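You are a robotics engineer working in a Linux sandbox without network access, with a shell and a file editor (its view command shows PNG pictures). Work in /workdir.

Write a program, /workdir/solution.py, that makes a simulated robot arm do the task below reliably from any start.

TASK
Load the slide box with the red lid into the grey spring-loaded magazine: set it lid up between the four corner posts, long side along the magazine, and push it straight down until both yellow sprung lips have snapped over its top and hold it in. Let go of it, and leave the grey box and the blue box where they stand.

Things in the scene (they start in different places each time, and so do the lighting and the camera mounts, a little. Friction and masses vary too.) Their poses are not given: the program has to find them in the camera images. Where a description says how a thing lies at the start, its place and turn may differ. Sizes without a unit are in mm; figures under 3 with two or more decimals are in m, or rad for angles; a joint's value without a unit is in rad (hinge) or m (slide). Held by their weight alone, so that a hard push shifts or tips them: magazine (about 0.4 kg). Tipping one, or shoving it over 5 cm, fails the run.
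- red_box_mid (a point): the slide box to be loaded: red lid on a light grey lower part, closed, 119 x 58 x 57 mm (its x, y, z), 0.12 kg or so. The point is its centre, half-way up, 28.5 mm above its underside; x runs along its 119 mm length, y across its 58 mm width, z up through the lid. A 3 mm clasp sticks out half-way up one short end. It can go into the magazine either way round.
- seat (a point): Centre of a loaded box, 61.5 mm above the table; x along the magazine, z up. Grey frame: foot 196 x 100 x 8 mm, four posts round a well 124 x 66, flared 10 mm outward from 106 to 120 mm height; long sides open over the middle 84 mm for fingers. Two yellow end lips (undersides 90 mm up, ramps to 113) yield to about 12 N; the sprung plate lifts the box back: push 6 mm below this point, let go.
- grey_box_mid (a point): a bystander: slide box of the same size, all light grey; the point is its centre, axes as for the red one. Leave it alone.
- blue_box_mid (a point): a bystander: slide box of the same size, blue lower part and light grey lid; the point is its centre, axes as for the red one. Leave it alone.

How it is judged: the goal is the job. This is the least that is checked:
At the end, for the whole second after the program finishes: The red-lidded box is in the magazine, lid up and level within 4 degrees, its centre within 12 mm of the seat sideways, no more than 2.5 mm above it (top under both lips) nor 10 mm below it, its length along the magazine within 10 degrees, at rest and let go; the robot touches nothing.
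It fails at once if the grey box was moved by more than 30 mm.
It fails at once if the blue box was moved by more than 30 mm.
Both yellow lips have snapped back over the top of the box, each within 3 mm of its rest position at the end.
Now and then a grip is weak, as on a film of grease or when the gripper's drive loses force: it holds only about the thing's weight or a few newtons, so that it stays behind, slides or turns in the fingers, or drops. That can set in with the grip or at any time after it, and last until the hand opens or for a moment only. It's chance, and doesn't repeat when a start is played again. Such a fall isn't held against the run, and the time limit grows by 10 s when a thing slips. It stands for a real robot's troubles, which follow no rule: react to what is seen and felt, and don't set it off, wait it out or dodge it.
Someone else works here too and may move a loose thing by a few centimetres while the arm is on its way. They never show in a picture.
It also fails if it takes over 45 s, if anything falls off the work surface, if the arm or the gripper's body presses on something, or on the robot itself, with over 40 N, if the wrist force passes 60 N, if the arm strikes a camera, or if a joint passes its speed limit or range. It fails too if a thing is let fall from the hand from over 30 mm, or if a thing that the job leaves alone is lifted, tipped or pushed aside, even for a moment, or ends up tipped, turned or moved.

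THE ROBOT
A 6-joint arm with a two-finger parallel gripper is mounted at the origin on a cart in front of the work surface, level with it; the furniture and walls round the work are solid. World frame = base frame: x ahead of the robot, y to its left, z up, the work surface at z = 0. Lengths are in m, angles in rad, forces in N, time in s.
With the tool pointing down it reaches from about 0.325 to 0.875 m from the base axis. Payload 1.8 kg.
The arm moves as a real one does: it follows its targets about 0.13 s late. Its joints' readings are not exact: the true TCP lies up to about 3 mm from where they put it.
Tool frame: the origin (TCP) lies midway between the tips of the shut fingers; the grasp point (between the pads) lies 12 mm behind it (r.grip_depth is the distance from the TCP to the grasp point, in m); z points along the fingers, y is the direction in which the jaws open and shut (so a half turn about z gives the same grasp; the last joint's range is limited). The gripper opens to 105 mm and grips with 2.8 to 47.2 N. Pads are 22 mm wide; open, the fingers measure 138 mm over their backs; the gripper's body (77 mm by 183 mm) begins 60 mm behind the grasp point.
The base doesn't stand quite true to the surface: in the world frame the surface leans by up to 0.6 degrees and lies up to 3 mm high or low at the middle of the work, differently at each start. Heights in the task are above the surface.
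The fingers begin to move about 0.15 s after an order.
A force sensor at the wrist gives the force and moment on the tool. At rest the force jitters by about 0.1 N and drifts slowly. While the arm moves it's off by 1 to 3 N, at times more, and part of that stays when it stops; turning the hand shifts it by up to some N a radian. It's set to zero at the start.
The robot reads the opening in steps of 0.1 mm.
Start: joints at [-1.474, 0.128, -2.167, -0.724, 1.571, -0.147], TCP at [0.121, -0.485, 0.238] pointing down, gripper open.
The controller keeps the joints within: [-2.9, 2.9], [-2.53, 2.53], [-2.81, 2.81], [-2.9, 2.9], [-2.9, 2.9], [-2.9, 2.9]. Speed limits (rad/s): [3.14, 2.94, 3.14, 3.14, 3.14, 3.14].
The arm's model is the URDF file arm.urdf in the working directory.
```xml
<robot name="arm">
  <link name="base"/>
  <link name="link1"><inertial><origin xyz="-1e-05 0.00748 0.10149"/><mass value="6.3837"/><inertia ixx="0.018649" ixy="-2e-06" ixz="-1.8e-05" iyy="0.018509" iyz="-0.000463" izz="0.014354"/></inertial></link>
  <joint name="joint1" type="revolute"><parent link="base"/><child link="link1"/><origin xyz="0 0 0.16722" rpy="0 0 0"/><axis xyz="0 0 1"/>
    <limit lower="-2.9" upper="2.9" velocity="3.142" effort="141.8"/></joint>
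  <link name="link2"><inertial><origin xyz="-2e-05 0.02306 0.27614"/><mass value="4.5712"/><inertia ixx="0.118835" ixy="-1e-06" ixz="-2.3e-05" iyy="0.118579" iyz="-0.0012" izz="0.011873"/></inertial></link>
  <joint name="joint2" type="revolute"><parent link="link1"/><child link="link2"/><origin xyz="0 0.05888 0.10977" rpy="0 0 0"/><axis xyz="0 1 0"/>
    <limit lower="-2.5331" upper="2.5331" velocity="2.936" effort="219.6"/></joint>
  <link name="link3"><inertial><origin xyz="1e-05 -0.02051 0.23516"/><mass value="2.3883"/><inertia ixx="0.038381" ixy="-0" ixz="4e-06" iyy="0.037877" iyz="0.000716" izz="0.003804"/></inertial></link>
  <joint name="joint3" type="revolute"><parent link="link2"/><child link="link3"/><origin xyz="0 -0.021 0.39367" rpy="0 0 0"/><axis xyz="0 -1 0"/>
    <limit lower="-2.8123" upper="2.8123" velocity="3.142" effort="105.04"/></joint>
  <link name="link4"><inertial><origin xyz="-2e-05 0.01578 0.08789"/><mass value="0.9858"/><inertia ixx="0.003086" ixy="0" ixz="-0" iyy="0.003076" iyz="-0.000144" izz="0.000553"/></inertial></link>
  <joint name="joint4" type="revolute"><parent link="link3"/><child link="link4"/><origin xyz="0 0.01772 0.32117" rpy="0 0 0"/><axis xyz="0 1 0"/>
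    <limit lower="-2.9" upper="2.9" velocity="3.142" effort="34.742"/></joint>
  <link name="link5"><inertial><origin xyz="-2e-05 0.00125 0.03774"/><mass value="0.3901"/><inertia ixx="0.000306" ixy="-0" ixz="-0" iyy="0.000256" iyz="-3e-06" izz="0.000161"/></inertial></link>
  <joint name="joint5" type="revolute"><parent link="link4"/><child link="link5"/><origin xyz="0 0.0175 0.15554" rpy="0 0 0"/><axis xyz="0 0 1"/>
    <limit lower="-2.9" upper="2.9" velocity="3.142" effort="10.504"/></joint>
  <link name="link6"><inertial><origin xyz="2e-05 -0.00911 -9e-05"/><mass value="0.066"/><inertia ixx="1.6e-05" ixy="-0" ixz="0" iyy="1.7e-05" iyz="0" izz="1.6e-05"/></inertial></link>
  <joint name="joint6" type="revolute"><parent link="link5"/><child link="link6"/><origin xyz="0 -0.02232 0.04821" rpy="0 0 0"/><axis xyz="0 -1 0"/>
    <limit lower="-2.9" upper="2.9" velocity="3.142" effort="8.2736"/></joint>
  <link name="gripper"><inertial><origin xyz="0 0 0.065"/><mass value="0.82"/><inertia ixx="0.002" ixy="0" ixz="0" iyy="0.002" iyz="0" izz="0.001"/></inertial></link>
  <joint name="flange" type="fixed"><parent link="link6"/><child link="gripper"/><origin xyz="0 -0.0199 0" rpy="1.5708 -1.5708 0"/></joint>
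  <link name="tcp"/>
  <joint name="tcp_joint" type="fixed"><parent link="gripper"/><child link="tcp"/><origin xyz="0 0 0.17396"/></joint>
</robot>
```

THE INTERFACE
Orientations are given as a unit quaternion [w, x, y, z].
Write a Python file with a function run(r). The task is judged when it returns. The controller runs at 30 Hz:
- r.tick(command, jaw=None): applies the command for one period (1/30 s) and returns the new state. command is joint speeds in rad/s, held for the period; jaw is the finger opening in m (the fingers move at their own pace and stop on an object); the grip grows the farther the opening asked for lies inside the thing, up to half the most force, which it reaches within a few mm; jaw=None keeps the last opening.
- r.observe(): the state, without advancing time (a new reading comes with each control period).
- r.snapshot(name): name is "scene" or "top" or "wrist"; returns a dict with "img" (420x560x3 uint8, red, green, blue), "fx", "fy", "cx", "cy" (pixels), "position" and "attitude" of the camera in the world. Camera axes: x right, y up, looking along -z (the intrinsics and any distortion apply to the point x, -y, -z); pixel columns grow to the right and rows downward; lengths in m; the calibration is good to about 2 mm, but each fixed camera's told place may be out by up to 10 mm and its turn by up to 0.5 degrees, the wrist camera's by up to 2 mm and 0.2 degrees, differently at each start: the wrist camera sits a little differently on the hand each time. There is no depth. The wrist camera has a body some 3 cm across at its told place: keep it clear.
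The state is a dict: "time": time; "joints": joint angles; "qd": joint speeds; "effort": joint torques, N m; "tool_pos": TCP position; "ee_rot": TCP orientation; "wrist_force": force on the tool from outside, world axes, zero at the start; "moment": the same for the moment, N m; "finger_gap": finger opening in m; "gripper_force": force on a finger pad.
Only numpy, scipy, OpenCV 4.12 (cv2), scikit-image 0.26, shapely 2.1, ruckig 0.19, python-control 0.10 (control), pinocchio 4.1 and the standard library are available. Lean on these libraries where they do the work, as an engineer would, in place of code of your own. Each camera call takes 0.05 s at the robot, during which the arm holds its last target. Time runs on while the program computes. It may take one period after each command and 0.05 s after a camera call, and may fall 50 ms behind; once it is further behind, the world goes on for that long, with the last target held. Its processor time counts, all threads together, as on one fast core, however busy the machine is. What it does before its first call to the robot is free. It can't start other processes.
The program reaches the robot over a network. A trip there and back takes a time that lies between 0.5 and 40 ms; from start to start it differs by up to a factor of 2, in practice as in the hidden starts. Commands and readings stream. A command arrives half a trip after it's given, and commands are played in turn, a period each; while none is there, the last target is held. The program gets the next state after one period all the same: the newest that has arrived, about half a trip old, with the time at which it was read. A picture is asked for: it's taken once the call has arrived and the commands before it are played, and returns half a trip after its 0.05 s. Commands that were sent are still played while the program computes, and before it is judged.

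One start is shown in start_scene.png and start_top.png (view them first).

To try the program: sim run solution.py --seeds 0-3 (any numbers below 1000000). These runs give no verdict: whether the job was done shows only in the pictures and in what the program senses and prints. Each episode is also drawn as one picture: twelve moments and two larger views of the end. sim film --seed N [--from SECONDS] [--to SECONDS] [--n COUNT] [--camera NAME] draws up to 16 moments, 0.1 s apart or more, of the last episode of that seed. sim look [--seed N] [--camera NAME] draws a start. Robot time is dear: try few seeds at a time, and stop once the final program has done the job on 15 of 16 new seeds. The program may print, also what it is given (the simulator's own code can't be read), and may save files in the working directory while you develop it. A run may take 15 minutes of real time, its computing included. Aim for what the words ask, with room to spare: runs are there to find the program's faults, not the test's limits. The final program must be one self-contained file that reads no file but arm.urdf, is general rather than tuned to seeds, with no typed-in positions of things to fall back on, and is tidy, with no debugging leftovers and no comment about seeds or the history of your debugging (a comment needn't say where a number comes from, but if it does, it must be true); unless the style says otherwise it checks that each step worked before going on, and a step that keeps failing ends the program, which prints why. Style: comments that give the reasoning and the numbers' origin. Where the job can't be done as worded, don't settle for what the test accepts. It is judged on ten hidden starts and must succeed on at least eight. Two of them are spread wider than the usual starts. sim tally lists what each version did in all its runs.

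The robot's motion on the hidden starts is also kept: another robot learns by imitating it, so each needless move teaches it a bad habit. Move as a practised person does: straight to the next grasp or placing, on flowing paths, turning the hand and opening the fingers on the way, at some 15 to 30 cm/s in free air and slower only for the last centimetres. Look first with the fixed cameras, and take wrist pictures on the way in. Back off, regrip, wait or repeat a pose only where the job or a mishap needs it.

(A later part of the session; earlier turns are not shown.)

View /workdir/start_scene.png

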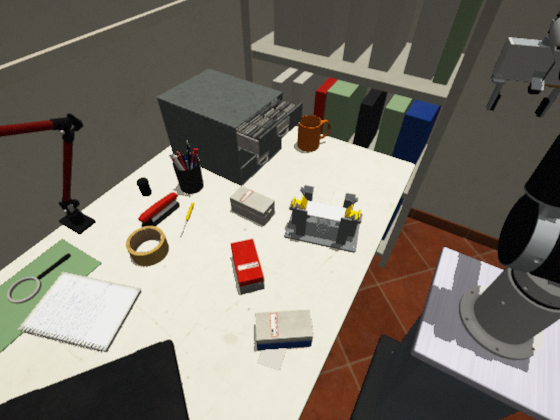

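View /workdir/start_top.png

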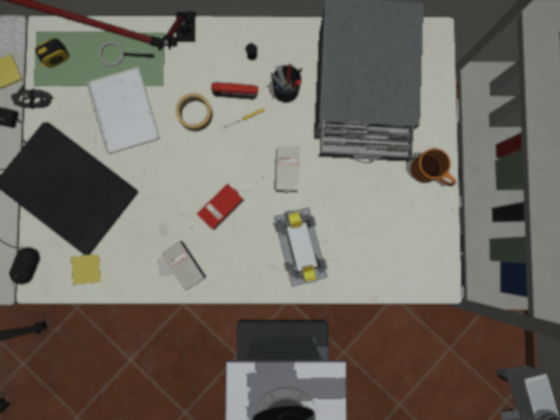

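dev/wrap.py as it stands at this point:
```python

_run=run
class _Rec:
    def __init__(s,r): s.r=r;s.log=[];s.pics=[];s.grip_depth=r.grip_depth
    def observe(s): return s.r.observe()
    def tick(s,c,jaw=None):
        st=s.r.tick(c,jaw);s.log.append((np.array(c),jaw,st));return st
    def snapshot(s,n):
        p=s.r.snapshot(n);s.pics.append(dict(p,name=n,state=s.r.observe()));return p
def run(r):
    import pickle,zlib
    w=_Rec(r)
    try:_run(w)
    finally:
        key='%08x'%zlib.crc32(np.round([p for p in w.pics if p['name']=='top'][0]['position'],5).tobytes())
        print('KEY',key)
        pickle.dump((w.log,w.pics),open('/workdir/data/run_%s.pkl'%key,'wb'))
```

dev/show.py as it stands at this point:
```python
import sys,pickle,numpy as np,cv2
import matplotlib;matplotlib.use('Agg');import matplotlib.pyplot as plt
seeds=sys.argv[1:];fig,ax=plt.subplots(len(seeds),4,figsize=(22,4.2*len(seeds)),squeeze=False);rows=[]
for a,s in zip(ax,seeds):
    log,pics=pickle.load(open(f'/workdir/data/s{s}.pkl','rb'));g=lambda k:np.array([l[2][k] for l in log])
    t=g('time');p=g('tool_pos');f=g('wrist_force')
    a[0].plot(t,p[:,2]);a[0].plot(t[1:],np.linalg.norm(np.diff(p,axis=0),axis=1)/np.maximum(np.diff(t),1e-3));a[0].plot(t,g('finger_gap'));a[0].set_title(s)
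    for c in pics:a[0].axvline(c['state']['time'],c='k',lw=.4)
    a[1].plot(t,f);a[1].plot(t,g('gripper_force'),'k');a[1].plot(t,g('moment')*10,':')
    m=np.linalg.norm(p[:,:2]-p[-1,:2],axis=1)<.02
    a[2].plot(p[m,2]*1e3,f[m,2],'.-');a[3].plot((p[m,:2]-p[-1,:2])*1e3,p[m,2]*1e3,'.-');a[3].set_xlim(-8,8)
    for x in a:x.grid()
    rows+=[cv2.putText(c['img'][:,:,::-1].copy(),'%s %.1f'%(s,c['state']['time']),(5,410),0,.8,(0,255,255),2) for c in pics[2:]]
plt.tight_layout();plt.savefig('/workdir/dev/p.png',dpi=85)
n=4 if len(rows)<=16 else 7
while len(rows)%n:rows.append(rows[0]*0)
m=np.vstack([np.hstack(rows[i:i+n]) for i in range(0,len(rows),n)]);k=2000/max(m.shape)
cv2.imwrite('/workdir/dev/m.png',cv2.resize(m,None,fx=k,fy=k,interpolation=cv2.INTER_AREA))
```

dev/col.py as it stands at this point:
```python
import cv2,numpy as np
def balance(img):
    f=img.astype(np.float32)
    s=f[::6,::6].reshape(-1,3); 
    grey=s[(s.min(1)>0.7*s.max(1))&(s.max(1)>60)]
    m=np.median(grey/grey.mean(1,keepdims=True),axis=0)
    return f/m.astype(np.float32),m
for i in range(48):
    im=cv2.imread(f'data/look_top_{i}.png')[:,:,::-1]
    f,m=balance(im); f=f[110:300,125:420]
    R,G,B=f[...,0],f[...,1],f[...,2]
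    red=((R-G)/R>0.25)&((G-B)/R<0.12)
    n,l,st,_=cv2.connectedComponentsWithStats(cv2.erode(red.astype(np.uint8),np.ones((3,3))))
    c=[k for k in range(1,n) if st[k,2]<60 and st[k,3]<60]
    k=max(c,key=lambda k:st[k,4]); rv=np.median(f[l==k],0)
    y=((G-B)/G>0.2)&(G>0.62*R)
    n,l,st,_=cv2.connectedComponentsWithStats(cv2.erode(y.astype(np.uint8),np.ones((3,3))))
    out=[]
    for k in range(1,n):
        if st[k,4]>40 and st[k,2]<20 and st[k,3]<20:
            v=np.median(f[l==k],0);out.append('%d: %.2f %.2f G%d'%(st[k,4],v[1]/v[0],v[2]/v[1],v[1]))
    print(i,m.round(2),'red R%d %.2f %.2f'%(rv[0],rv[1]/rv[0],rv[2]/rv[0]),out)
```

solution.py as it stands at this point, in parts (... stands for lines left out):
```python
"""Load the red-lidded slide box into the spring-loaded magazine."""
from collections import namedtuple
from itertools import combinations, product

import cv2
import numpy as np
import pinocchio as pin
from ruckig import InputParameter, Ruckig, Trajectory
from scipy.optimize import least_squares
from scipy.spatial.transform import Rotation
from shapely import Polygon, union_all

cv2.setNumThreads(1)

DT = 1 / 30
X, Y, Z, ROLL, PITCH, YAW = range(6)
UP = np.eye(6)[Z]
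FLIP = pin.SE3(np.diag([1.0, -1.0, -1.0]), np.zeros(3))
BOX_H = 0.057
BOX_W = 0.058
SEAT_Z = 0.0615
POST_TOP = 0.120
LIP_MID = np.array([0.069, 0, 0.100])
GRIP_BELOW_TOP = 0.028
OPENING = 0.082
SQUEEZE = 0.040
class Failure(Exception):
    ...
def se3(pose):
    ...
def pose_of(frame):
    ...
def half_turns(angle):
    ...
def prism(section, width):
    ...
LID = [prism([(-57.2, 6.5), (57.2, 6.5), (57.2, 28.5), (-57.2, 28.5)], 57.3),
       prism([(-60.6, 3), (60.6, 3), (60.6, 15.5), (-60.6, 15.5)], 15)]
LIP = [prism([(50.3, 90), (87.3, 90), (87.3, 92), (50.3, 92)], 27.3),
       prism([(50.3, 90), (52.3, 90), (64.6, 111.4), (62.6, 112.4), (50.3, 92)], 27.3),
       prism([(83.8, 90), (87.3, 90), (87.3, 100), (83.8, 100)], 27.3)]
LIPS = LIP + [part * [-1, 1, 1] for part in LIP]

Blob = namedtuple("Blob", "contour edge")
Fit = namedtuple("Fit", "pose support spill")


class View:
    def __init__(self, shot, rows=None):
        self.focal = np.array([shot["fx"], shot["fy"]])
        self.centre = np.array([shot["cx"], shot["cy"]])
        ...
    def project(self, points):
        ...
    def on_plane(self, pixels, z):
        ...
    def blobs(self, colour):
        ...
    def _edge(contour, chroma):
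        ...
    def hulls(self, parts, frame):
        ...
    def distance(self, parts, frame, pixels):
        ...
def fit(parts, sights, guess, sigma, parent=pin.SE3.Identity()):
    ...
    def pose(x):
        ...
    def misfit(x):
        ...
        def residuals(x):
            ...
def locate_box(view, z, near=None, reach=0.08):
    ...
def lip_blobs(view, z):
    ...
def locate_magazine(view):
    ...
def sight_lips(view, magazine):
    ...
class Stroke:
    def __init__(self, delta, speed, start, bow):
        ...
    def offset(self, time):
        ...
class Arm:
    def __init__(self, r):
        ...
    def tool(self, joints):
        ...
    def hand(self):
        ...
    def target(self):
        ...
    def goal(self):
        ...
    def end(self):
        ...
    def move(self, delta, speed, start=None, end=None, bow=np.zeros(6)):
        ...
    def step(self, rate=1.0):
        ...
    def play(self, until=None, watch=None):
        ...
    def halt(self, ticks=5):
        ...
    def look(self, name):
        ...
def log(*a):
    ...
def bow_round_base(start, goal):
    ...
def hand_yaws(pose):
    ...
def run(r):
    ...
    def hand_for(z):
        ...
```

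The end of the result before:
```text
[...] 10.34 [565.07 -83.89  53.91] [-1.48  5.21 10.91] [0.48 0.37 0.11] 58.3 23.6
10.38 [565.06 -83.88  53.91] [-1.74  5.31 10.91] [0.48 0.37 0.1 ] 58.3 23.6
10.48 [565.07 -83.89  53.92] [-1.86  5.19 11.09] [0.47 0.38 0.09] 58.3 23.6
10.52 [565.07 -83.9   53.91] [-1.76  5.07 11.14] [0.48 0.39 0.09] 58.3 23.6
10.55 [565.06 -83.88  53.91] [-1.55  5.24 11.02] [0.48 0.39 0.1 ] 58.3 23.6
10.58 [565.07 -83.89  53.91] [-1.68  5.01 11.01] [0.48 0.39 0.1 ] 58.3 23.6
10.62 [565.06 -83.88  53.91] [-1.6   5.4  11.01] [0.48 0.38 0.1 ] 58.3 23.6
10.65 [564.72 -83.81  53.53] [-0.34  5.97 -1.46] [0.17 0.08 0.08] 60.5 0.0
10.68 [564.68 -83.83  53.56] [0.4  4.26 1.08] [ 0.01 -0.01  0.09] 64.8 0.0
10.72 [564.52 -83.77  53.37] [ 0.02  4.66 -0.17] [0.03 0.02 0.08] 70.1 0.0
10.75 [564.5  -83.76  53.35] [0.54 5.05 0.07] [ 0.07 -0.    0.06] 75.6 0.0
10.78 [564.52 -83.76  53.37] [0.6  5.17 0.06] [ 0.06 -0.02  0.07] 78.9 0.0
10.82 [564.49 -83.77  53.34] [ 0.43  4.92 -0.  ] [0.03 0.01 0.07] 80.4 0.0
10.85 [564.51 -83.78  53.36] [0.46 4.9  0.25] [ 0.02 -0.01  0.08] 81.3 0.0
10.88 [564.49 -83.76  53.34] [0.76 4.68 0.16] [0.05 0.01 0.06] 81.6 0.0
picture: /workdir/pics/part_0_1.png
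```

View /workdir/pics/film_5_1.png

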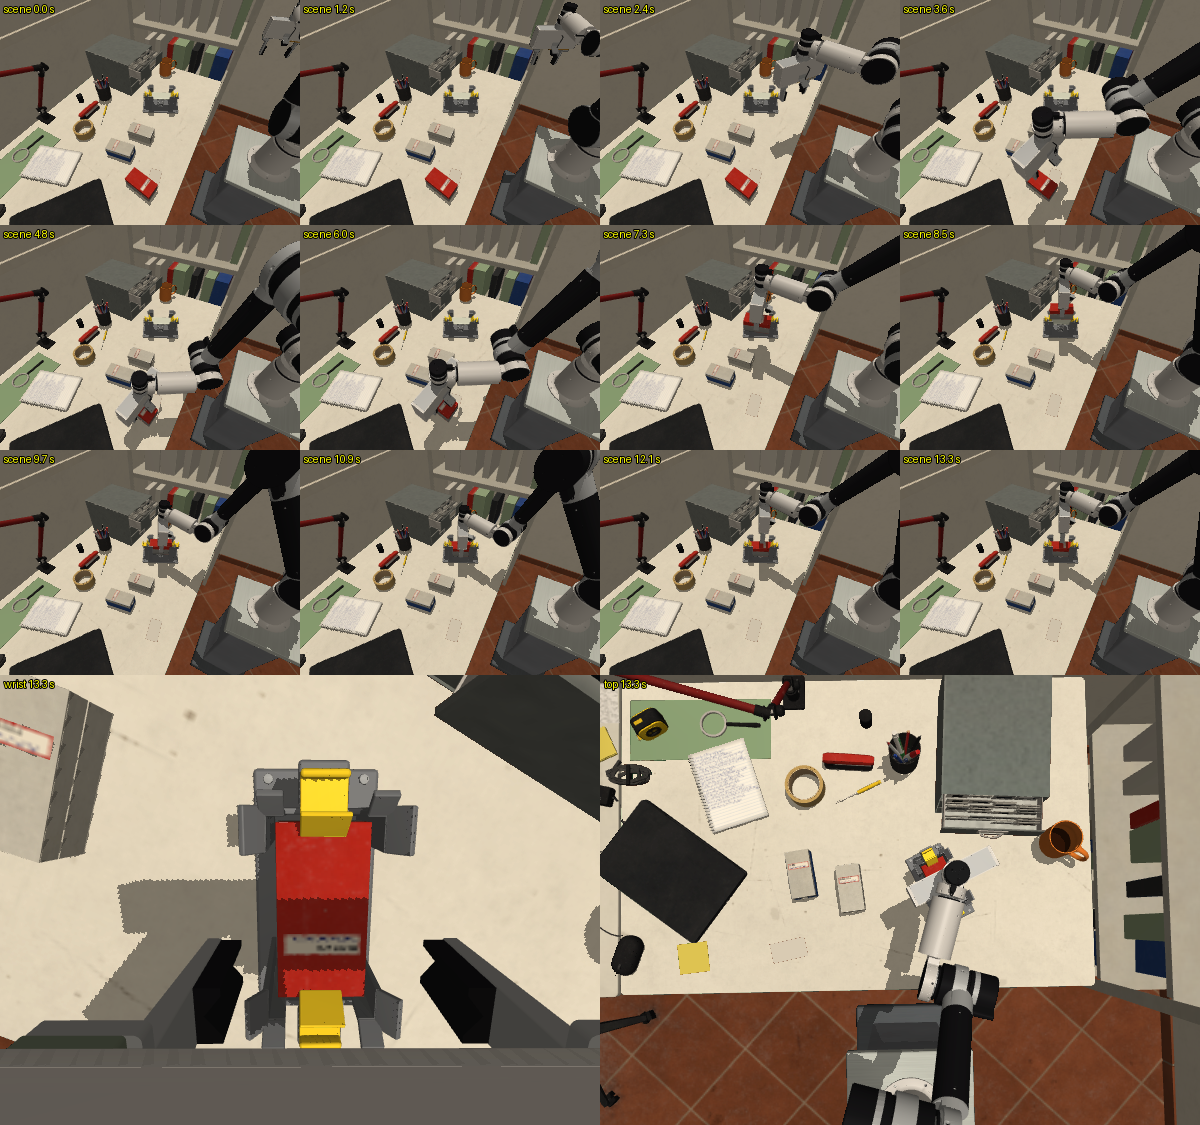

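```bash
cd /workdir; cat > solution.py <<'E'
"""Load the red-lidded slide box into the spring-loaded magazine.

The fixed cameras give rough poses.  Wrist pictures taken on the way in refine them by
fitting the outline of the red lid, or of the yellow lips, to the picture.  The box is
gripped across its width, carried over, pushed home and let go, and a last picture checks
the result.  After a mishap the hand opens, finds the box again and goes on from there.

A pose is [x, y, z, roll, pitch, yaw] in m and rad.  The box's pose is that of its centre,
the magazine's that of the middle of its underside.  The "hand" frame is the tool frame
turned half round about x, so that a hand pointing down has no roll or pitch, like a box.
"""
from collections import namedtuple
from itertools import combinations, product

import cv2
import numpy as np
import pinocchio as pin
from ruckig import InputParameter, Ruckig, Trajectory
from scipy.optimize import least_squares
from scipy.spatial.transform import Rotation
from shapely import Polygon, union_all

cv2.setNumThreads(1)  # every thread's time counts against the control period

DT = 1 / 30
X, Y, Z, ROLL, PITCH, YAW = range(6)
UP = np.eye(6)[Z]
WORLD = pin.SE3.Identity()
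FLIP = pin.SE3(np.diag([1.0, -1.0, -1.0]), np.zeros(3))

# Sizes from the task description.
BOX_SIZE = np.array([0.119, 0.058, 0.057])
HALF_HEIGHT = BOX_SIZE[Z] / 2
SEAT = 0.0615                      # centre of a loaded box
POST_TOP = 0.120
REACH = (0.325, 0.875)
BODY_EDGE = np.array([0.0385, 0, 0.072])  # lower edge of the gripper's body, hand frame

# Heights of the box's centre above the magazine's underside.
PUSHED = SEAT - 0.006              # the overtravel that the task asks for
IN_MOUTH = 0.097 + HALF_HEIGHT     # on the lips' ramps, and below the flare (106 mm)
CARRIED = 0.150 + HALF_HEIGHT      # clears the posts even if it slides to the fingertips

# With the fingertips at the box's centre the pads lie on its upper half, above the centre
# of mass, and the gripper's body stays 7 mm above the posts at the end of the push.
HOVER = 0.060       # the slow approach starts this far above the grip, 31 mm over the lid
LOOK_HEIGHT = 0.155  # TCP height that clears the posts and has both lips in the wrist picture
OPENING = 0.076     # 9 mm of play a side; any wider and the fingers crowd the bystanders
SQUEEZE = 0.040     # well inside the box, which gives the full grip of 23.6 N
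LOST_GAP = 0.052    # fingers closer than this have no box between them

# Speeds, m/s.  The joints stick by some 10 mrad (5 mm at the tool) after reversing and make
# that up only at low speed (measured), which is one more reason for the slow approaches.
TRAVEL, LIFT, APPROACH, PUSH, FEEL = 0.30, 0.22, 0.08, 0.06, 0.02

WRIST_ROWS = 335    # the gripper's body fills the wrist picture from about row 355 down
ATTEMPTS = 5
LAST_START = 36.0   # s; a further attempt wouldn't fit into the 45 s allowed


class Mishap(Exception):
    """A step went wrong in a way that another attempt can mend."""


class Failure(Exception):
    """The job can't go on."""


# ---------------------------------------------------------------------------- geometry

def se3(pose):
    return pin.SE3(pin.rpy.rpyToMatrix(*pose[ROLL:]), np.array(pose[:ROLL], float))


def pose_of(frame):
    return np.r_[frame.translation, pin.rpy.matrixToRpy(frame.rotation)]


def facing(pose, yaw):
    """The same pose of a thing that looks alike from both ends, with the yaw nearest `yaw`."""
    half_turns = round((yaw - pose[YAW]) / np.pi)
    sign = (-1.0) ** half_turns
    return pose * [1, 1, 1, sign, sign, 1] + [0, 0, 0, 0, 0, half_turns * np.pi]


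def reachable_ways(pose):
    """The one or two ways round in which the hand can line up with `pose`."""
    # Pointing down, joint 6 is the bearing less the hand's yaw; its limit is 2.9.
    bearing = np.arctan2(pose[Y], pose[X])
    ways = [facing(pose, bearing + side * np.pi / 2) for side in (-1, 1)]
    return [way for way in ways if abs(way[YAW] - bearing) < 2.6]


def tilt(pose):
    return np.hypot(pose[ROLL], pose[PITCH])


def within_reach(point):
    return REACH[0] < np.hypot(point[X], point[Y]) < REACH[1]


def prism(section, width):
    """Corners (m) of a convex x-z section (mm) drawn out over `width` (mm) along y."""
    return 1e-3 * np.array([[x, y, z] for x, z in section for y in (-width / 2, width / 2)])


# The coloured parts as unions of convex prisms, their sizes fitted to wrist pictures.
# The red clasp is modelled at both ends of the lid, so that either way round fits.
LID = [prism([(-57.2, 6.5), (57.2, 6.5), (57.2, 28.5), (-57.2, 28.5)], 57.3),
       prism([(-60.6, 3), (60.6, 3), (60.6, 15.5), (-60.6, 15.5)], 15)]
LIP = [prism([(50.3, 90), (87.3, 90), (87.3, 92), (50.3, 92)], 27.3),                   # slide
       prism([(50.3, 90), (52.3, 90), (64.6, 111.4), (62.6, 112.4), (50.3, 92)], 27.3),  # ramp
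       prism([(83.8, 90), (87.3, 90), (87.3, 100), (83.8, 100)], 27.3)]                  # tab
LIP_AT = {end: [part * [end, 1, 1] for part in LIP] for end in (1, -1)}
LIPS = LIP_AT[1] + LIP_AT[-1]
LIP_MIDDLE = np.array([0.069, 0, 0.100])
WHOLE_BOX = [BOX_SIZE / 2 * list(product((-1, 1), repeat=3))]


# ------------------------------------------------------------------------------ vision

# A patch of colour: its sub-pixel edge, and the rectangle round it on a level plane.
Blob = namedtuple("Blob", "edge middle length width yaw")
# support: share of the model's outline that was seen; spill: share of the edge outside it.
Fit = namedtuple("Fit", "pose support spill")


class View:
    """One picture with its camera."""

    def __init__(self, r, name):
        shot = r.snapshot(name)
        self.close_up = name == "wrist"
        self.focal = np.array([shot["fx"], shot["fy"]])
        self.centre = np.array([shot["cx"], shot["cy"]])
        turn = Rotation.from_quat(np.roll(shot["attitude"], -1)).as_matrix()
        self.frame = pin.SE3(turn, np.array(shot["position"])) * FLIP  # y down, z ahead
        self.turn, self.place = self.frame.rotation.copy(), self.frame.translation.copy()
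        image = shot["img"][:WRIST_ROWS] if self.close_up else shot["img"]
        # The light's colour varies; the nearly grey pixels (mostly the desk) show it.
        sample = image[::8, ::8].reshape(-1, 3).astype(np.float32)
        grey = sample[(sample.min(1) > 0.7 * sample.max(1)) & (sample.max(1) > 60)]
        cast = np.median(grey / grey.mean(1, keepdims=True), axis=0) if len(grey) else np.ones(3)
        self.rgb = [plane.astype(np.float32) / float(k) for plane, k in zip(cv2.split(image), cast)]

    def project(self, points):
        local = (points - self.place) @ self.turn
        return self.centre + self.focal * local[:, :2] / np.maximum(local[:, 2:], 0.01)

    def on_plane(self, pixels, z):
        rays = np.c_[(pixels - self.centre) / self.focal, np.ones(len(pixels))] @ self.turn.T
        return self.place + rays * (z - self.place[Z]) / np.minimum(rays[:, 2:], -1e-3)

    def blobs(self, colour, z):
        """The red or yellow patches, measured as if they lay at height z."""
        # Ratios, so that shadows don't matter.  In glare the lid's green rose to 0.51 of
        # its red and the lips' blue to 0.58 of their green; the limits leave room for more.
        red, green, blue = self.rgb
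        if colour == "red":
            chroma = red - green
            mask = (chroma > 0.3 * red) & (green - blue < 0.3 * chroma)  # not orange or brown
        else:
            chroma = green - blue
            mask = (chroma > 0.27 * green) & (green > 0.72 * red) & (green < 1.12 * red)
        mask = cv2.morphologyEx(np.uint8(mask & (chroma > 14)), cv2.MORPH_OPEN, np.ones((3, 3)))
        if colour == "red":  # bridge the white label, which cuts the lid in two from afar
            mask = cv2.morphologyEx(mask, cv2.MORPH_CLOSE,
                                    cv2.getStructuringElement(cv2.MORPH_ELLIPSE, (11, 11)))
        found = []
        for contour in cv2.findContours(mask, cv2.RETR_EXTERNAL, cv2.CHAIN_APPROX_NONE)[0]:
            if cv2.contourArea(contour) < 30:
                continue
            contour = np.float32(contour[:, 0])
            edge = self.sharp_edge(contour, chroma)
            middle, (a, b), angle = cv2.minAreaRect(np.float32(1e3 * self.on_plane(contour, z)[:, :2]))
            if len(edge) > 15:
                found.append(Blob(edge, np.array(middle) / 1e3, max(a, b) / 1e3, min(a, b) / 1e3,
                                  np.radians(angle + 90 * (b > a))))
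        return found

    @staticmethod
    def sharp_edge(contour, chroma):
        """Move each contour point to where the blurred colour is half-way between in and out."""
        along = np.roll(contour, -3, 0) - np.roll(contour, 3, 0)
        normal = along[:, ::-1] * np.float32([-1, 1])
        normal /= np.linalg.norm(normal, axis=1, keepdims=True) + 1e-6
        steps = np.linspace(-3.5, 3.5, 15, dtype=np.float32)  # px; spans the blur
        at = contour[:, None] + steps[:, None] * normal[:, None]
        profile = cv2.remap(chroma, at[..., 0], at[..., 1], cv2.INTER_LINEAR)
        contrast = profile[:, :1] - profile[:, -1:]
        cover = np.clip((profile - profile[:, -1:]) / np.maximum(contrast, 1), 0, 1)
        shift = steps[0] + np.trapezoid(cover, steps, axis=1)
        in_picture = (contour > 3).all(1) & (contour < np.array(chroma.shape[::-1]) - 4).all(1)
        return (contour + shift[:, None] * normal)[in_picture & (contrast[:, 0] > 12)]

    def hulls(self, parts, frame):
        corners = [self.project(part @ frame.rotation.T + frame.translation) for part in parts]
        return [c[cv2.convexHull(np.float32(c), returnPoints=False)[:, 0]] for c in corners]

    def distance(self, parts, frame, pixels):
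        """Distance in px from the outline of `parts`, negative inside."""
        nearest = np.inf
        for hull in self.hulls(parts, frame):
            side = np.concatenate([hull[1:], hull[:1]]) - hull
            normal = side[:, ::-1] * [1, -1] / (np.hypot(*side.T)[:, None] + 1e-9)
            nearest = np.minimum(nearest, (pixels @ normal.T - (hull * normal).sum(1)).max(1))
        return nearest

    def fit(self, parts, edge, guess, spread, parent=WORLD):
        """The pose in `parent` that lays the outline of `parts` on `edge`.

        `spread` says how far each coordinate may be from `guess`; 0 holds it fixed.
        """
        spread = np.array(spread, float)
        free = spread > 0
        sample = edge[::len(edge) // 120 + 1]  # few enough points to fit within a period

        def pose(x):
            moved = np.array(guess, float)
            moved[free] += x * spread[free]
            return moved

        def residuals(x, scale):
            # Cauchy loss.  Whatever hides a part leaves false edges inside its outline,
            # never outside, so points inside are given up on sooner.
            d = self.distance(parts, parent * se3(pose(x)), sample)
            scale = np.where(d > 0, 3 * scale, scale)
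            return np.r_[np.sign(d) * scale * np.sqrt(np.log1p((d / scale) ** 2)), x]

        x = np.zeros(free.sum())
        for scale in (4.0, 0.7):  # px: first pull in from afar, then settle on the true edges
            x = least_squares(residuals, x, args=(scale,), method="lm", x_scale="jac",
                              ftol=3e-3, max_nfev=30).x
        frame = parent * se3(pose(x))
        d = self.distance(parts, frame, edge)
        outline = union_all([Polygon(hull) for hull in self.hulls(parts, frame)])
        return Fit(pose(x), np.sum(np.abs(d) < 1.5) / outline.length, np.mean(d > 3))


def best_pose(fits, least_support):
    good = [f for f in fits if f.support > least_support and f.spill < 0.1]
    return max(good, key=lambda f: f.support).pose if good else None


def box_on_table(view, table):
    """The box standing lid up on the table (at height `table`), or None."""
    # Only a close-up tells the height.  The size keeps out the stapler and other red things.
    spread = [0.03, 0.03, 0.004 * view.close_up, 0, 0, 0.3]
    fits = [view.fit(LID, blob.edge, [*blob.middle, table + HALF_HEIGHT, 0, 0, blob.yaw], spread)
            for blob in view.blobs("red", table + BOX_SIZE[Z])
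            if within_reach(blob.middle) and 0.045 < blob.width < 0.09 and 0.07 < blob.length < 0.15]
    return best_pose([f for f in fits if abs(f.pose[Z] - table - HALF_HEIGHT) < 0.012], 0.5)


def box_near(view, guesses, spread, parent=WORLD):
    """The box in a close-up that it dominates, fitted from each of `guesses` in turn, or None."""
    blobs = view.blobs("red", 0)
    if not blobs:
        return None
    edge = max((blob.edge for blob in blobs), key=len)
    fits = []
    for guess in guesses:
        fits.append(view.fit(LID, edge, guess, spread, parent))
        if best_pose(fits, 0.5) is not None:  # about all there is to see of a box in the hand
            break
    return best_pose(fits, 0.3)


def box_askew(view, table):
    """A fallen box that leans or lies on something, lid still more or less up, or None."""
    fits = [view.fit(LID, blob.edge, [*blob.middle, z, 0, pitch, blob.yaw], [0.05, 0.05, 0.05, 0.3, 0.3, 0.3])
            for z in table + HALF_HEIGHT + np.array([0.02, 0.06, POST_TOP])
            for blob in view.blobs("red", z + HALF_HEIGHT)
            if within_reach(blob.middle) and 0.04 < blob.width < 0.09 and 0.08 < blob.length < 0.16
            for pitch in (-0.3, 0.3)]
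    return best_pose([f for f in fits if tilt(f.pose) < 0.7 and f.pose[Z] > table + HALF_HEIGHT], 0.6)


def lip_blobs(view, table):
    """Yellow patches that could be all or part of a lip (37 x 27 mm from above)."""
    return [blob for blob in view.blobs("yellow", table + LIP_MIDDLE[Z])
            if blob.width > 0.012 and blob.length < 0.065]


def magazine_from_afar(view):
    """The magazine, known by two lips the right distance apart, or None."""
    fits = []
    for a, b in combinations(lip_blobs(view, 0), 2):
        middle, span = (a.middle + b.middle) / 2, a.middle - b.middle
        if within_reach(middle) and abs(np.hypot(*span) - 2 * LIP_MIDDLE[X]) < 0.02:
            guess = [*middle, 0, 0, 0, np.arctan2(span[Y], span[X])]
            fits.append(view.fit(LIPS, np.vstack([a.edge, b.edge]), guess, [0.03, 0.03, 0, 0, 0, 0.3]))
    return best_pose(fits, 0.4)


def lips_near(view, magazine):
    """{end: (blob, its offset from where that lip is expected)} for the lips in view."""
    seen = {}
    for blob in sorted(lip_blobs(view, magazine[Z]), key=lambda blob: len(blob.edge)):
        for end in LIP_AT:
            offset = blob.middle - se3(magazine).act(LIP_MIDDLE * [end, 1, 1])[:2]
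            if np.hypot(*offset) < 0.065:  # under half the lips' spacing
                seen[end] = blob, offset
    return seen


def magazine_near(view, magazine, box_frame):
    """The magazine in a close-up, or None.  One lip will do: the box often hides the other."""
    seen = lips_near(view, magazine).values()
    if not seen:
        return None
    edge = np.vstack([blob.edge for blob, _ in seen])
    edge = edge[view.distance(WHOLE_BOX, box_frame, edge) > 4]  # not the box's own rim
    if len(edge) < 40:
        return None
    _, offset = max(seen, key=lambda item: len(item[0].edge))
    found = view.fit(LIPS, edge, magazine + [*offset, 0, 0, 0, 0], [0.03, 0.03, 0.001, 0, 0, 0.03])
    return best_pose([found], 0.15) if abs(found.pose[Z] - magazine[Z]) < 0.008 else None


def lip_spread(view, magazine):
    """How much farther apart than at rest the lips are; infinite unless both are seen."""
    seen = lips_near(view, magazine)
    if len(seen) < 2:
        return np.inf
    return sum(end * view.fit(LIP_AT[end], blob.edge, np.zeros(6), [0.01, 0.01, 0, 0, 0, 0],
                              se3(magazine)).pose[X] for end, (blob, _) in seen.items())


# ------------------------------------------------------------------------------ motion

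class Stroke:
    """A jerk-limited displacement of the hand, straight or bowed to one side."""

    def __init__(self, delta, speed, bow):
        self.delta, self.bow, self.start = delta, bow, 0.0
        length = max(np.hypot(np.linalg.norm(delta[:ROLL]), 2.3 * np.linalg.norm(bow)), 1e-4)
        turn = max(np.linalg.norm(delta[ROLL:]), 1e-4)
        # Progress runs from 0 to 1.  At 0.9 m/s2 the grip bears a tenth more than the weight.
        limits = InputParameter(1)
        limits.current_position, limits.target_position = [0.0], [1.0]
        limits.max_velocity = [min(speed / length, 1.4 / turn)]
        limits.max_acceleration = [min(0.9 / length, 4 / turn)]
        limits.max_jerk = [min(5 / length, 20 / turn, 1000)]
        self.profile = Trajectory(1)
        Ruckig(1).calculate(limits, self.profile)

    @property
    def end(self):
        return self.start + self.profile.duration

    def offset(self, time):
        s = self.profile.at_time(np.clip(time - self.start, 0, self.profile.duration))[0][0]
        return s * self.delta + 4 * s * (1 - s) * self.bow


class Arm:
    """Moves the hand along a sum of strokes.

    Strokes that overlap in time round off the corners of a path, and a correction is just
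    one more stroke, so the arm needn't stop for either.
    """

    def __init__(self, r):
        self.model = pin.buildModelFromUrdf("arm.urdf")
        self.data = self.model.createData()
        self.tcp = self.model.getFrameId("tcp")
        self.r = r
        self.state = r.observe()
        self.joints = np.array(self.state["joints"])  # the joint targets sent so far
        self.origin, self.strokes, self.clock = pose_of(self.hand), [], 0.0
        self.jaw = None

    def tool_at(self, joints):
        pin.framesForwardKinematics(self.model, self.data, joints)
        return self.data.oMf[self.tcp].copy()

    @property
    def hand(self):
        """Where the hand is by the joints' readings."""
        return self.tool_at(self.state["joints"]) * FLIP

    @property
    def target(self):
        """Where the hand is being told to be."""
        return self.origin + sum(stroke.offset(self.clock) for stroke in self.strokes)

    @property
    def goal(self):
        """Where the hand will be once all strokes are over."""
        return self.origin + sum(stroke.delta for stroke in self.strokes)

    @property
    def end(self):
        return max([self.clock] + [stroke.end for stroke in self.strokes])

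    @property
    def upthrust(self):
        return self.state["wrist_force"][Z]

    def move(self, delta, speed, start=0.0, end=0.0, bow=np.zeros(6)):
        """Add a stroke that neither starts before `start` nor ends before `end`; return its end."""
        stroke = Stroke(delta, speed, bow)
        stroke.start = max(self.clock, start, end - stroke.profile.duration)
        self.strokes.append(stroke)
        return stroke.end

    def cross(self, delta, start=0.0):
        """A level stroke at travel speed, bowed just enough to keep clear of the base."""
        s = np.linspace(0, 1, 31)[:, None]
        line = self.goal[:Z] + s * delta[:Z]
        radii = np.hypot(*line.T)
        outward = line[15] / radii[15]
        least = min(REACH[0] + 0.045, radii[0], radii[-1]) - 0.002
        for size in np.arange(0, 0.2, 0.005):
            if np.hypot(*(line + 4 * s * (1 - s) * size * outward).T).min() > least:
                break
        return self.move(delta, TRAVEL, start, bow=np.r_[size * outward, 0, 0, 0, 0])

    def step(self, rate=1.0):
        self.clock += rate * DT
        wanted = se3(self.target) * FLIP
        joints = self.joints.copy()
        for _ in range(3):  # Newton steps; the last period's solution is close
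            tool = self.tool_at(joints)
            error = np.r_[wanted.translation - tool.translation, pin.log3(wanted.rotation @ tool.rotation.T)]
            joints += np.linalg.solve(pin.computeFrameJacobian(
                self.model, self.data, joints, self.tcp, pin.LOCAL_WORLD_ALIGNED), error)
        speeds = (joints - self.joints) / DT
        speeds /= max(1, np.max(np.abs(speeds) / (0.75 * self.model.velocityLimit)))
        self.joints += speeds * DT
        if np.any(np.abs(self.joints) > self.model.upperPositionLimit - 0.02):
            raise Failure("the way leads out of the joints' range")
        self.state = self.r.tick(speeds, self.jaw)

    def play(self, until, watch=lambda: None):
        while self.clock < until:
            self.step()
            watch()

    def wait_for(self, condition, timeout):
        until = self.clock + timeout
        while not condition() and self.clock < until:
            self.step()
        return condition()

    def halt(self):
        """Brake along the path and drop the rest of it."""
        for rate in (0.8, 0.6, 0.4, 0.25, 0.1):
            self.step(rate)
        self.origin, self.strokes = self.target, []

    def recoil(self):
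        """After a bump: take back at once the lead that the target has over the hand."""
        self.origin, self.strokes = self.target, []
        self.origin[Z] = self.hand.translation[Z] + 0.003
        self.step()


# --------------------------------------------------------------------------------- job

LEVEL_PART = np.array([1, 1, 0, 0, 0, 1])  # of a displacement: x, y and yaw


def small(change, distance, angle):
    return np.linalg.norm(change[:ROLL]) < distance and np.linalg.norm(change[ROLL:]) < angle


class Job:
    def __init__(self, r):
        self.r = r
        self.arm = Arm(r)
        # Camera-to-hand transform, taken at rest: it gives the hand's pose in any later picture.
        self.mount = View(r, "wrist").frame.actInv(self.arm.hand)
        self.table = 0.0            # height of the surface as the wrist camera sees it
        self.box = self.magazine = None
        self.held = None            # the box's pose in the hand frame
        self.in_magazine = False    # the box stands between the posts
        self.fallen = False         # the box lies where it fell, perhaps against a neighbour
        self.grip_offsets = [0.0, 0.035, -0.035]  # places along the box, in order of choice
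        self.survey_top = None      # the magazine as the top camera last saw it

    def run(self):
        self.survey()
        for _ in range(ATTEMPTS):
            try:
                self.approach()
                self.grip()
                if not self.in_magazine:
                    self.carry()
                self.push()
            except Mishap as mishap:
                print(f"{self.arm.state['time']:.1f} s: {mishap}")
            self.let_go()
            if self.inspect():
                print("The box is loaded: level at the seat, both lips over it.")
                return
            if self.arm.state["time"] > LAST_START:
                raise Failure("the box isn't loaded and no time is left for another attempt")
        raise Failure(f"the box isn't loaded after {ATTEMPTS} attempts")

    def survey(self):
        """Rough poses (to 15 mm or so) from the top camera, or else from the scene camera."""
        top = View(self.r, "top")
        self.box = box_on_table(top, self.table)
        self.magazine = self.survey_top = magazine_from_afar(top)
        if self.box is None or self.magazine is None:
            scene = View(self.r, "scene")
            if self.box is None:
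                self.box = box_on_table(scene, self.table)
            if self.magazine is None:
                self.magazine = magazine_from_afar(scene)
        if self.box is None or self.magazine is None:
            raise Failure(f"neither fixed camera shows the {'red box' if self.box is None else 'magazine'}")

    def grip_pose(self, above=0.0):
        along = 0.0 if self.in_magazine else self.grip_offsets[0]
        return np.r_[se3(self.box).act(np.array([along, 0, above])), self.box[ROLL:]]

    def hand_pose(self, height):
        """The hand's pose that holds the box level and centred `height` above the magazine's foot."""
        pose = pose_of(se3(self.magazine + height * UP) * se3(self.held).inverse())
        return facing(pose, self.magazine[YAW])

    def approach(self):
        """Bring the open fingers down on either side of the box."""
        arm = self.arm
        yaw = arm.goal[YAW]
        # Of the ways round to take and to load the box, the pair with the least turning.
        self.box, self.magazine = min(
            product(reachable_ways(self.box), reachable_ways(self.magazine)),
            key=lambda way: abs(way[0][YAW] - yaw) + abs(way[1][YAW] - way[0][YAW]))
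        arm.jaw = OPENING
        if self.in_magazine:  # just seen from close by, and the fingers are already over it
            lined_up = arm.move((self.grip_pose() - arm.goal) * (1 - UP), APPROACH)
            arm.move(self.grip_pose() - arm.goal, APPROACH, start=lined_up - 0.2)
        else:
            for _ in range(3):
                if self.fly_to_box():
                    break
                arm.halt()
            else:
                raise Mishap("the box won't keep still")
        unloaded = arm.upthrust

        def watch():
            if arm.upthrust - unloaded > 7:  # N; the sensor errs by up to 3 N in motion
                arm.recoil()
                self.grip_offsets.append(self.grip_offsets.pop(0))
                raise Mishap("a finger came down on something")

        arm.play(arm.end, watch)

    def fly_to_box(self):
        """Start for the box and steer by wrist pictures; False if it's too far off to go on down."""
        arm = self.arm
        hover = self.grip_pose(HOVER)
        way = hover - arm.goal
        arrival = arm.cross(way * LEVEL_PART)
        above = arm.move(way * (1 - LEVEL_PART), LIFT, end=arrival + 0.35)
        arm.move(self.grip_pose() - hover, FEEL if self.fallen else APPROACH, start=above - 0.3)
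        # One picture as the hand slows down, one at the last moment that allows a stop.
        if np.hypot(*way[:Z]) > 0.1:
            arm.play(arrival - 0.35)
            self.steer_to_box(0.06, 0.6)
        arm.play(above - 0.05)
        steered = self.steer_to_box(0.006, 0.06)
        if steered is None:
            arm.halt()
            raise Mishap("the box isn't under the hand")
        return steered

    def steer_to_box(self, distance, angle):
        """Look, and bend the path if that takes no more than the given change; None if unseen."""
        view = View(self.r, "wrist")
        if self.box[Z] < self.table + HALF_HEIGHT + 0.005 and tilt(self.box) == 0:
            box = box_on_table(view, self.table)
            if box is not None:
                self.table = box[Z] - HALF_HEIGHT
        else:
            box = box_near(view, [self.box], [0.02, 0.02, 0.02, 0.1, 0.1, 0.1])
        if box is None:
            return None
        self.box = facing(box, self.box[YAW])
        change = self.grip_pose() - self.arm.goal
        if not small(change, distance, angle):
            return False
        self.arm.move(change, LIFT)
        return True

    def grip(self):
        arm = self.arm
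        arm.jaw = SQUEEZE
        arm.play(arm.clock + 0.15)  # the arm settles before the fingers start
        if not self.in_magazine:
            self.recheck_magazine()
        # A full grip reads 23.6 N; the fingers get there within 0.4 s of the order.
        firm = arm.wait_for(lambda: arm.state["gripper_force"] > 15, 0.6)
        if abs(arm.state["finger_gap"] - BOX_SIZE[Y]) > 0.004:
            raise Mishap("the fingers didn't close on the box's width")
        if not firm:
            raise Mishap("the grip is weak")
        self.held = pose_of(arm.hand.actInv(se3(self.box)))

    def recheck_magazine(self):
        """While the fingers close, see from the top whether anyone has moved the magazine."""
        self.magazine[Z] = self.table
        now = magazine_from_afar(View(self.r, "top"))
        if now is not None and self.survey_top is not None:
            # The difference between two pictures is free of the camera's mounting error.
            change = facing(now, self.survey_top[YAW]) - self.survey_top
            if not small(change, 0.004, 0.04):
                self.magazine, self.survey_top = self.magazine + change, now

    def watch_grip(self):
        if self.arm.state["finger_gap"] < LOST_GAP:
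            self.arm.halt()
            raise Mishap("the box slipped out of the fingers")

    def carry(self):
        """Lift the box, take it over the magazine and start it on its way down."""
        for _ in range(5):
            if self.fly_to_magazine():
                return
            self.arm.halt()
        raise Failure("can't line the box up with the magazine")

    def fly_to_magazine(self):
        """Start for the magazine and steer by wrist pictures; False if it's too far off to go on down."""
        arm = self.arm
        way = self.hand_pose(CARRIED) - arm.goal
        lifted = arm.move(way * (1 - LEVEL_PART), LIFT)
        # Setting off 0.55 s before the lift ends, the box has moved only some 10 mm
        # sideways by the time it is above its neighbours.
        arrival = max(lifted, arm.cross(way * LEVEL_PART, start=lifted - 0.55))
        arm.move(self.push_pose() - arm.goal, PUSH, start=arrival - 0.2)
        if np.hypot(*way[:Z]) > 0.1:
            arm.play(arrival - 0.5, self.watch_grip)
            if self.steer_to_magazine(0.02, 0.08) is False:
                return False
        arm.play(arrival, self.watch_grip)
        steered = self.steer_to_magazine(0.006, 0.04)
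        if steered is None:  # moved towards the back of the hand, the lip is under the box
            self.magazine[:Z] -= 0.03 * se3(self.magazine).rotation[:Z, X]
        return steered

    def steer_to_magazine(self, distance, angle):
        """Look, and bend the path if that takes no more than the given change; None if unseen."""
        # Box and lip are measured in one picture, so the camera's mounting error cancels.
        view = View(self.r, "wrist")
        self.measure_hold(view)
        self.arm.step()  # keep the commands flowing between the two fits
        magazine = magazine_near(view, self.magazine, view.frame * self.mount * se3(self.held))
        if magazine is not None:
            self.magazine = magazine
        change = self.push_pose() - self.arm.goal
        if not small(change, distance, angle):
            return False
        self.arm.move(change, LIFT)
        return None if magazine is None else True

    def measure_hold(self, view):
        """Update the box's pose in the hand.  Between the pads it can slide and pitch, no more."""
        hand = view.frame * self.mount
        guesses = [self.held + [0, 0, z, 0, pitch, 0] for z, pitch in ((0, 0), (0.02, 0), (-0.01, 0.3), (-0.01, -0.3))]
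        held = box_near(view, guesses, [0.02, 0.003, 0.02, 0, 0.3, 0], hand)
        if held is not None and abs(held[PITCH]) < 0.04:  # a level box reads up to 0.02
            held = box_near(view, [held * [1, 1, 1, 1, 0, 1]], [0.02, 0.003, 0.02, 0, 0, 0], hand)
        if held is not None:  # else the finger gap tells soon enough whether it is gone
            self.held = held

    def hold_fits(self):
        """Whether the box can be pushed home as it lies in the hand."""
        seated = se3([0, 0, PUSHED, 0, 0, 0]) * se3(self.held).inverse()
        body = min(seated.act(BODY_EDGE * [side, 1, 1])[Z] for side in (1, -1))
        # Off centre or held by the fingertips, it would turn under the push.
        return body > POST_TOP + 0.002 and abs(self.held[X]) < 0.012 and self.held[Z] > -0.012

    def push_pose(self):
        """Push home if the hold allows; else stand the box in the mouth, to be gripped afresh."""
        return self.hand_pose(PUSHED if self.in_magazine or self.hold_fits() else IN_MOUTH)

    def push(self):
        """Press the box down to the overtravel, feeling for a jam or a sliding grip."""
        arm = self.arm
        if self.in_magazine:
            arm.move(self.push_pose() - arm.goal, PUSH)
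        elif not self.hold_fits():
            print(f"{arm.state['time']:.1f} s: the box sits badly in the hand; setting it in to regrip")
        unloaded = 0.0 if self.in_magazine else arm.upthrust
        forces = []

        def watch():
            self.watch_grip()
            forces.append(arm.upthrust - unloaded)
            if forces[-1] > 25:  # N; a clean push peaks at 12
                arm.recoil()
                raise Mishap("the box jammed")

        # With 25 mm to go, lips and plate resist with some 7 N.  Much less suggests that the
        # fingers are sliding down the box, and a picture settles it.
        arm.play(arm.end - 0.4, watch)
        if forces and np.mean(forces[-6:]) < 4.5 and self.hold_fits():
            before = self.held[Z]
            self.measure_hold(View(self.r, "wrist"))
            if self.held[Z] - before > 0.006:
                arm.halt()
                raise Mishap("the box slid in the fingers during the push")
        arm.play(arm.end + 0.25, watch)  # the arm's lag, and time for the lips to snap

    def let_go(self):
        """Open the fingers and rise clear of box and posts, to where the camera sees both."""
        arm = self.arm
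        arm.jaw = OPENING
        if not arm.wait_for(lambda: arm.state["finger_gap"] > BOX_SIZE[Y] + 0.005, 1.0):
            raise Failure("the fingers don't open")
        rise = max(self.table + LOOK_HEIGHT - arm.goal[Z], 0.04)
        risen = arm.move(rise * UP, LIFT)
        if tilt(arm.goal) > 0.03:
            arm.move(-arm.goal * [0, 0, 0, 1, 1, 0], LIFT, start=risen - 0.3)
        arm.play(arm.end + 0.1)

    def inspect(self):
        """True if the box is loaded; otherwise find out where it is."""
        view = View(self.r, "wrist")
        self.in_magazine = False
        if np.hypot(*(self.arm.goal - self.magazine)[:Z]) < 0.06:
            guesses = [self.magazine + height * UP for height in (SEAT, 0.09, 0.115, 0.135)]
            box = box_near(view, guesses, [0.01, 0.01, 0.03, 0.03, 0.2, 0.05])
            if box is not None:
                inside = pose_of(se3(self.magazine).actInv(se3(box)))
                self.in_magazine = np.hypot(*inside[:Z]) < 0.02 and abs(inside[YAW]) < 0.2 and inside[Z] < 0.14
            if self.in_magazine:
                self.box = box
                # A lip that hasn't snapped back is held some 7 mm out by the box's end.
                return (abs(inside[Z] - SEAT) < 0.006 and tilt(inside) < 0.06
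                        and lip_spread(view, self.magazine) < 0.004)
        self.search(view)
        return False

    def search(self, view):
        """Find a box that is no longer in the hand or the magazine."""
        arm, last = self.arm, self.box
        for _ in range(3):
            box = box_on_table(view, self.table)
            if box is None:
                box = box_askew(view, self.table)
            for name in ("top", "scene"):
                if box is None:
                    box = box_on_table(View(self.r, name), self.table)
            if box is not None:
                self.box = box
                self.fallen = self.fallen or not small(facing(box, last[YAW]) - last, 0.01, 0.15)
                return
            # From higher up the wrist camera sees more; a dropped box lies back along the way.
            back = (last - arm.goal) * [1, 1, 0, 0, 0, 0]
            arm.move(back * min(1, 0.05 / (np.linalg.norm(back) + 1e-6)) + 0.06 * UP, LIFT)
            arm.play(arm.end + 0.1)
            view = View(self.r, "wrist")
        raise Failure("the box isn't to be seen lying lid up within reach")


def run(r):
    try:
        Job(r).run()
    except Failure as failure:
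        print(f"Stopped: {failure}.")
E
cat > dev/wrap.py <<'E'

_run=run
_S=np.array([1e3]*3+[57.3]*3)
np.set_printoptions(suppress=True,linewidth=200,precision=1)
_T=[0]
def _trace(name):
    f=globals()[name]
    def g(*a,**k):
        _last.clear();o=f(*a,**k)
        print('  %.2f'%_T[0],name,None if o is None else (o*_S if np.ndim(o) else round(o*1e3,1)),' '.join('%.2f/%.2f'%x for x in _last));return o
    globals()[name]=g
_last=[]
_fit=View.fit
def _f(*a,**k):
    o=_fit(*a,**k);_last.append((o.support,o.spill));return o
View.fit=_f
for _n in('box_on_table','box_near','box_askew','magazine_from_afar','magazine_near','lip_spread'):_trace(_n)
class _Rec:
    def __init__(s,r): s.r=r;s.log=[];s.pics=[];s.grip_depth=r.grip_depth
    def observe(s): return s.r.observe()
    def tick(s,c,jaw=None):
        if '_meddle' in globals(): jaw=_meddle(s,jaw)
        st=s.r.tick(c,jaw);s.log.append((np.array(c),jaw,st));_T[0]=st['time'];return st
    def snapshot(s,n):
        p=s.r.snapshot(n);s.pics.append(dict(p,name=n,state=s.r.observe()));return p
def run(r):
    import pickle,zlib
    w=_Rec(r)
    try:_run(w)
    finally:
        key='%08x'%zlib.crc32(np.round([p for p in w.pics if p['name']=='top'][0]['position'],5).tobytes())
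        print('KEY',key)
        pickle.dump((w.log,w.pics),open('/workdir/data/run_%s.pkl'%key,'wb'))
E
cat > dev/t2.py <<'E'
import sys,pickle,time;sys.path.insert(0,'.')
from solution import *
np.set_printoptions(suppress=True,precision=1,linewidth=200)
S=np.array([1e3]*3+[57.3]*3)
class R:
    def __init__(s,p):s.p=p
    def snapshot(s,n):return s.p
def V(p):return View(R(p),p['name'])
if __name__=='__main__':
  for s in '01':
    log,pics=pickle.load(open(f'data/s{s}.pkl','rb'));v=[V(p) for p in pics]
    arm=pin.buildModelFromUrdf('arm.urdf');d=arm.createData();pin.framesForwardKinematics(arm,d,pics[0]['state']['joints']);mount=v[0].frame.actInv(d.oMf[arm.getFrameId('tcp')]*FLIP)
    mag=facing(magazine_from_afar(v[1]),0);print(mag*S,box_on_table(v[1],0)*S,box_on_table(v[2],0)*S,box_on_table(v[3],0)*S)
    for k in(5,6):
        t=time.process_time();h=box_near(v[k],[np.zeros(6)],[0.02, 0.003, 0.02, 0, 0.3, 0],v[k].frame*mount);t1=time.process_time()
        mag=magazine_near(v[k],mag,v[k].frame*mount*se3(h));print(h*S,mag*S,t1-t,time.process_time()-t1)
    for dx in(-.02,0,.02):
      for dy in(-.03,.03):
        for dw in(-.2,.2):
          m=magazine_near(v[6],mag+[dx,dy,0.003,0,0,dw],v[6].frame*mount*se3(h));print('   ',m is not None and (m-mag)*S)
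    print(lip_spread(v[8],mag),box_near(v[8],[mag+SEAT*UP],[0.01, 0.01, 0.03, 0.03, 0.2, 0.05])*S)
  # coarse detection on the drawn starts, with the first start's camera
  ok=0
  for i in range(48):
    p=dict(pics[1],img=cv2.imread(f'data/look_top_{i}.png')[:,:,::-1].copy());w=V(p);b,m=box_on_table(w,0),magazine_from_afar(w)
    if b is None or m is None: print(i,b,m)
    else: ok+=1
  print(ok)
E
OMP_NUM_THREADS=1 python dev/t2.py
```

```text
[522.2 -69.7   0.    0.    0.  -27.9] [545.9 331.   28.5   0.    0.   72.7] [534.2 330.4  31.4   0.    0.   73.5] [535.2 329.7  31.7   0.    0.   73.4]
[-0.6 -0.8  1.1  0.   0.7  0. ] [515.  -68.2   0.8   0.    0.  -27.1] 0.009853669000000065 0.020456224999999995
[-0.8 -0.8  1.2  0.   0.9  0. ] [514.9 -68.6   1.5   0.    0.  -27.1] 0.01043615100000006 0.04813223499999997
    [ 1.1  2.3  2.8  0.   0.  -1.8]
    [-1.1 -1.6  3.   0.   0.   1.7]
    [ 1.1  2.3  2.8  0.   0.  -1.8]
    [-1.1 -1.6  3.   0.   0.   1.7]
    [ 1.1  2.3  2.8  0.   0.  -1.8]
    [-1.1 -1.6  3.   0.   0.   1.7]
    [ 1.1  2.3  2.8  0.   0.  -1.8]
    [-1.1 -1.6  3.   0.   0.   1.7]
    [ 1.1  2.3  2.8  0.   0.  -1.8]
    [-1.1 -1.6  3.   0.   0.   1.7]
    [ 1.1  2.3  2.8  0.   0.  -1.8]
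    [-1.1 -1.6  3.   0.   0.   1.7]
0.0006061235462174312 [516.1 -68.2  63.   -0.1  -0.  -27.2]
[558.  -72.4   0.    0.    0.   25.9] [436.1 358.8  28.5   0.    0.  171.2] [438.2 348.3  27.1   0.    0.  172. ] [439.6 347.6  27.8   0.    0.  172.2]
[0.3 1.  0.8 0.  1.  0. ] [563.5 -81.3  -0.6   0.    0.   26.6] 0.009973683999999983 0.022637983000000084
[0.3 1.1 0.6 0.  1.2 0. ] [563.  -82.6  -0.4   0.    0.   26.4] 0.011462376999999968 0.020399484999999995
    [-0.7  1.3  2.1  0.   0.  -1. ]
    [ 0.4 -1.3  2.4  0.   0.   1.2]
    [-0.7  1.3  2.1  0.   0.  -1. ]
    [ 0.4 -1.3  2.4  0.   0.   1.2]
    [-0.7  1.3  2.1  0.   0.  -1. ]
    [ 0.4 -1.3  2.4  0.   0.   1.2]
    [-0.7  1.3  2.1  0.   0.  -1. ]
    [ 0.4 -1.3  2.4  0.   0.   1.2]
    [-0.7  1.3  2.1  0.   0.  -1. ]
    [ 0.4 -1.3  2.4  0.   0.   1.2]
    [-0.7  1.3  2.1  0.   0.  -1. ]
    [ 0.4 -1.3  2.4  0.   0.   1.2]
7.493577034182726e-05 [565.  -82.1  60.1  -0.1  -0.5  26.5]
48
```

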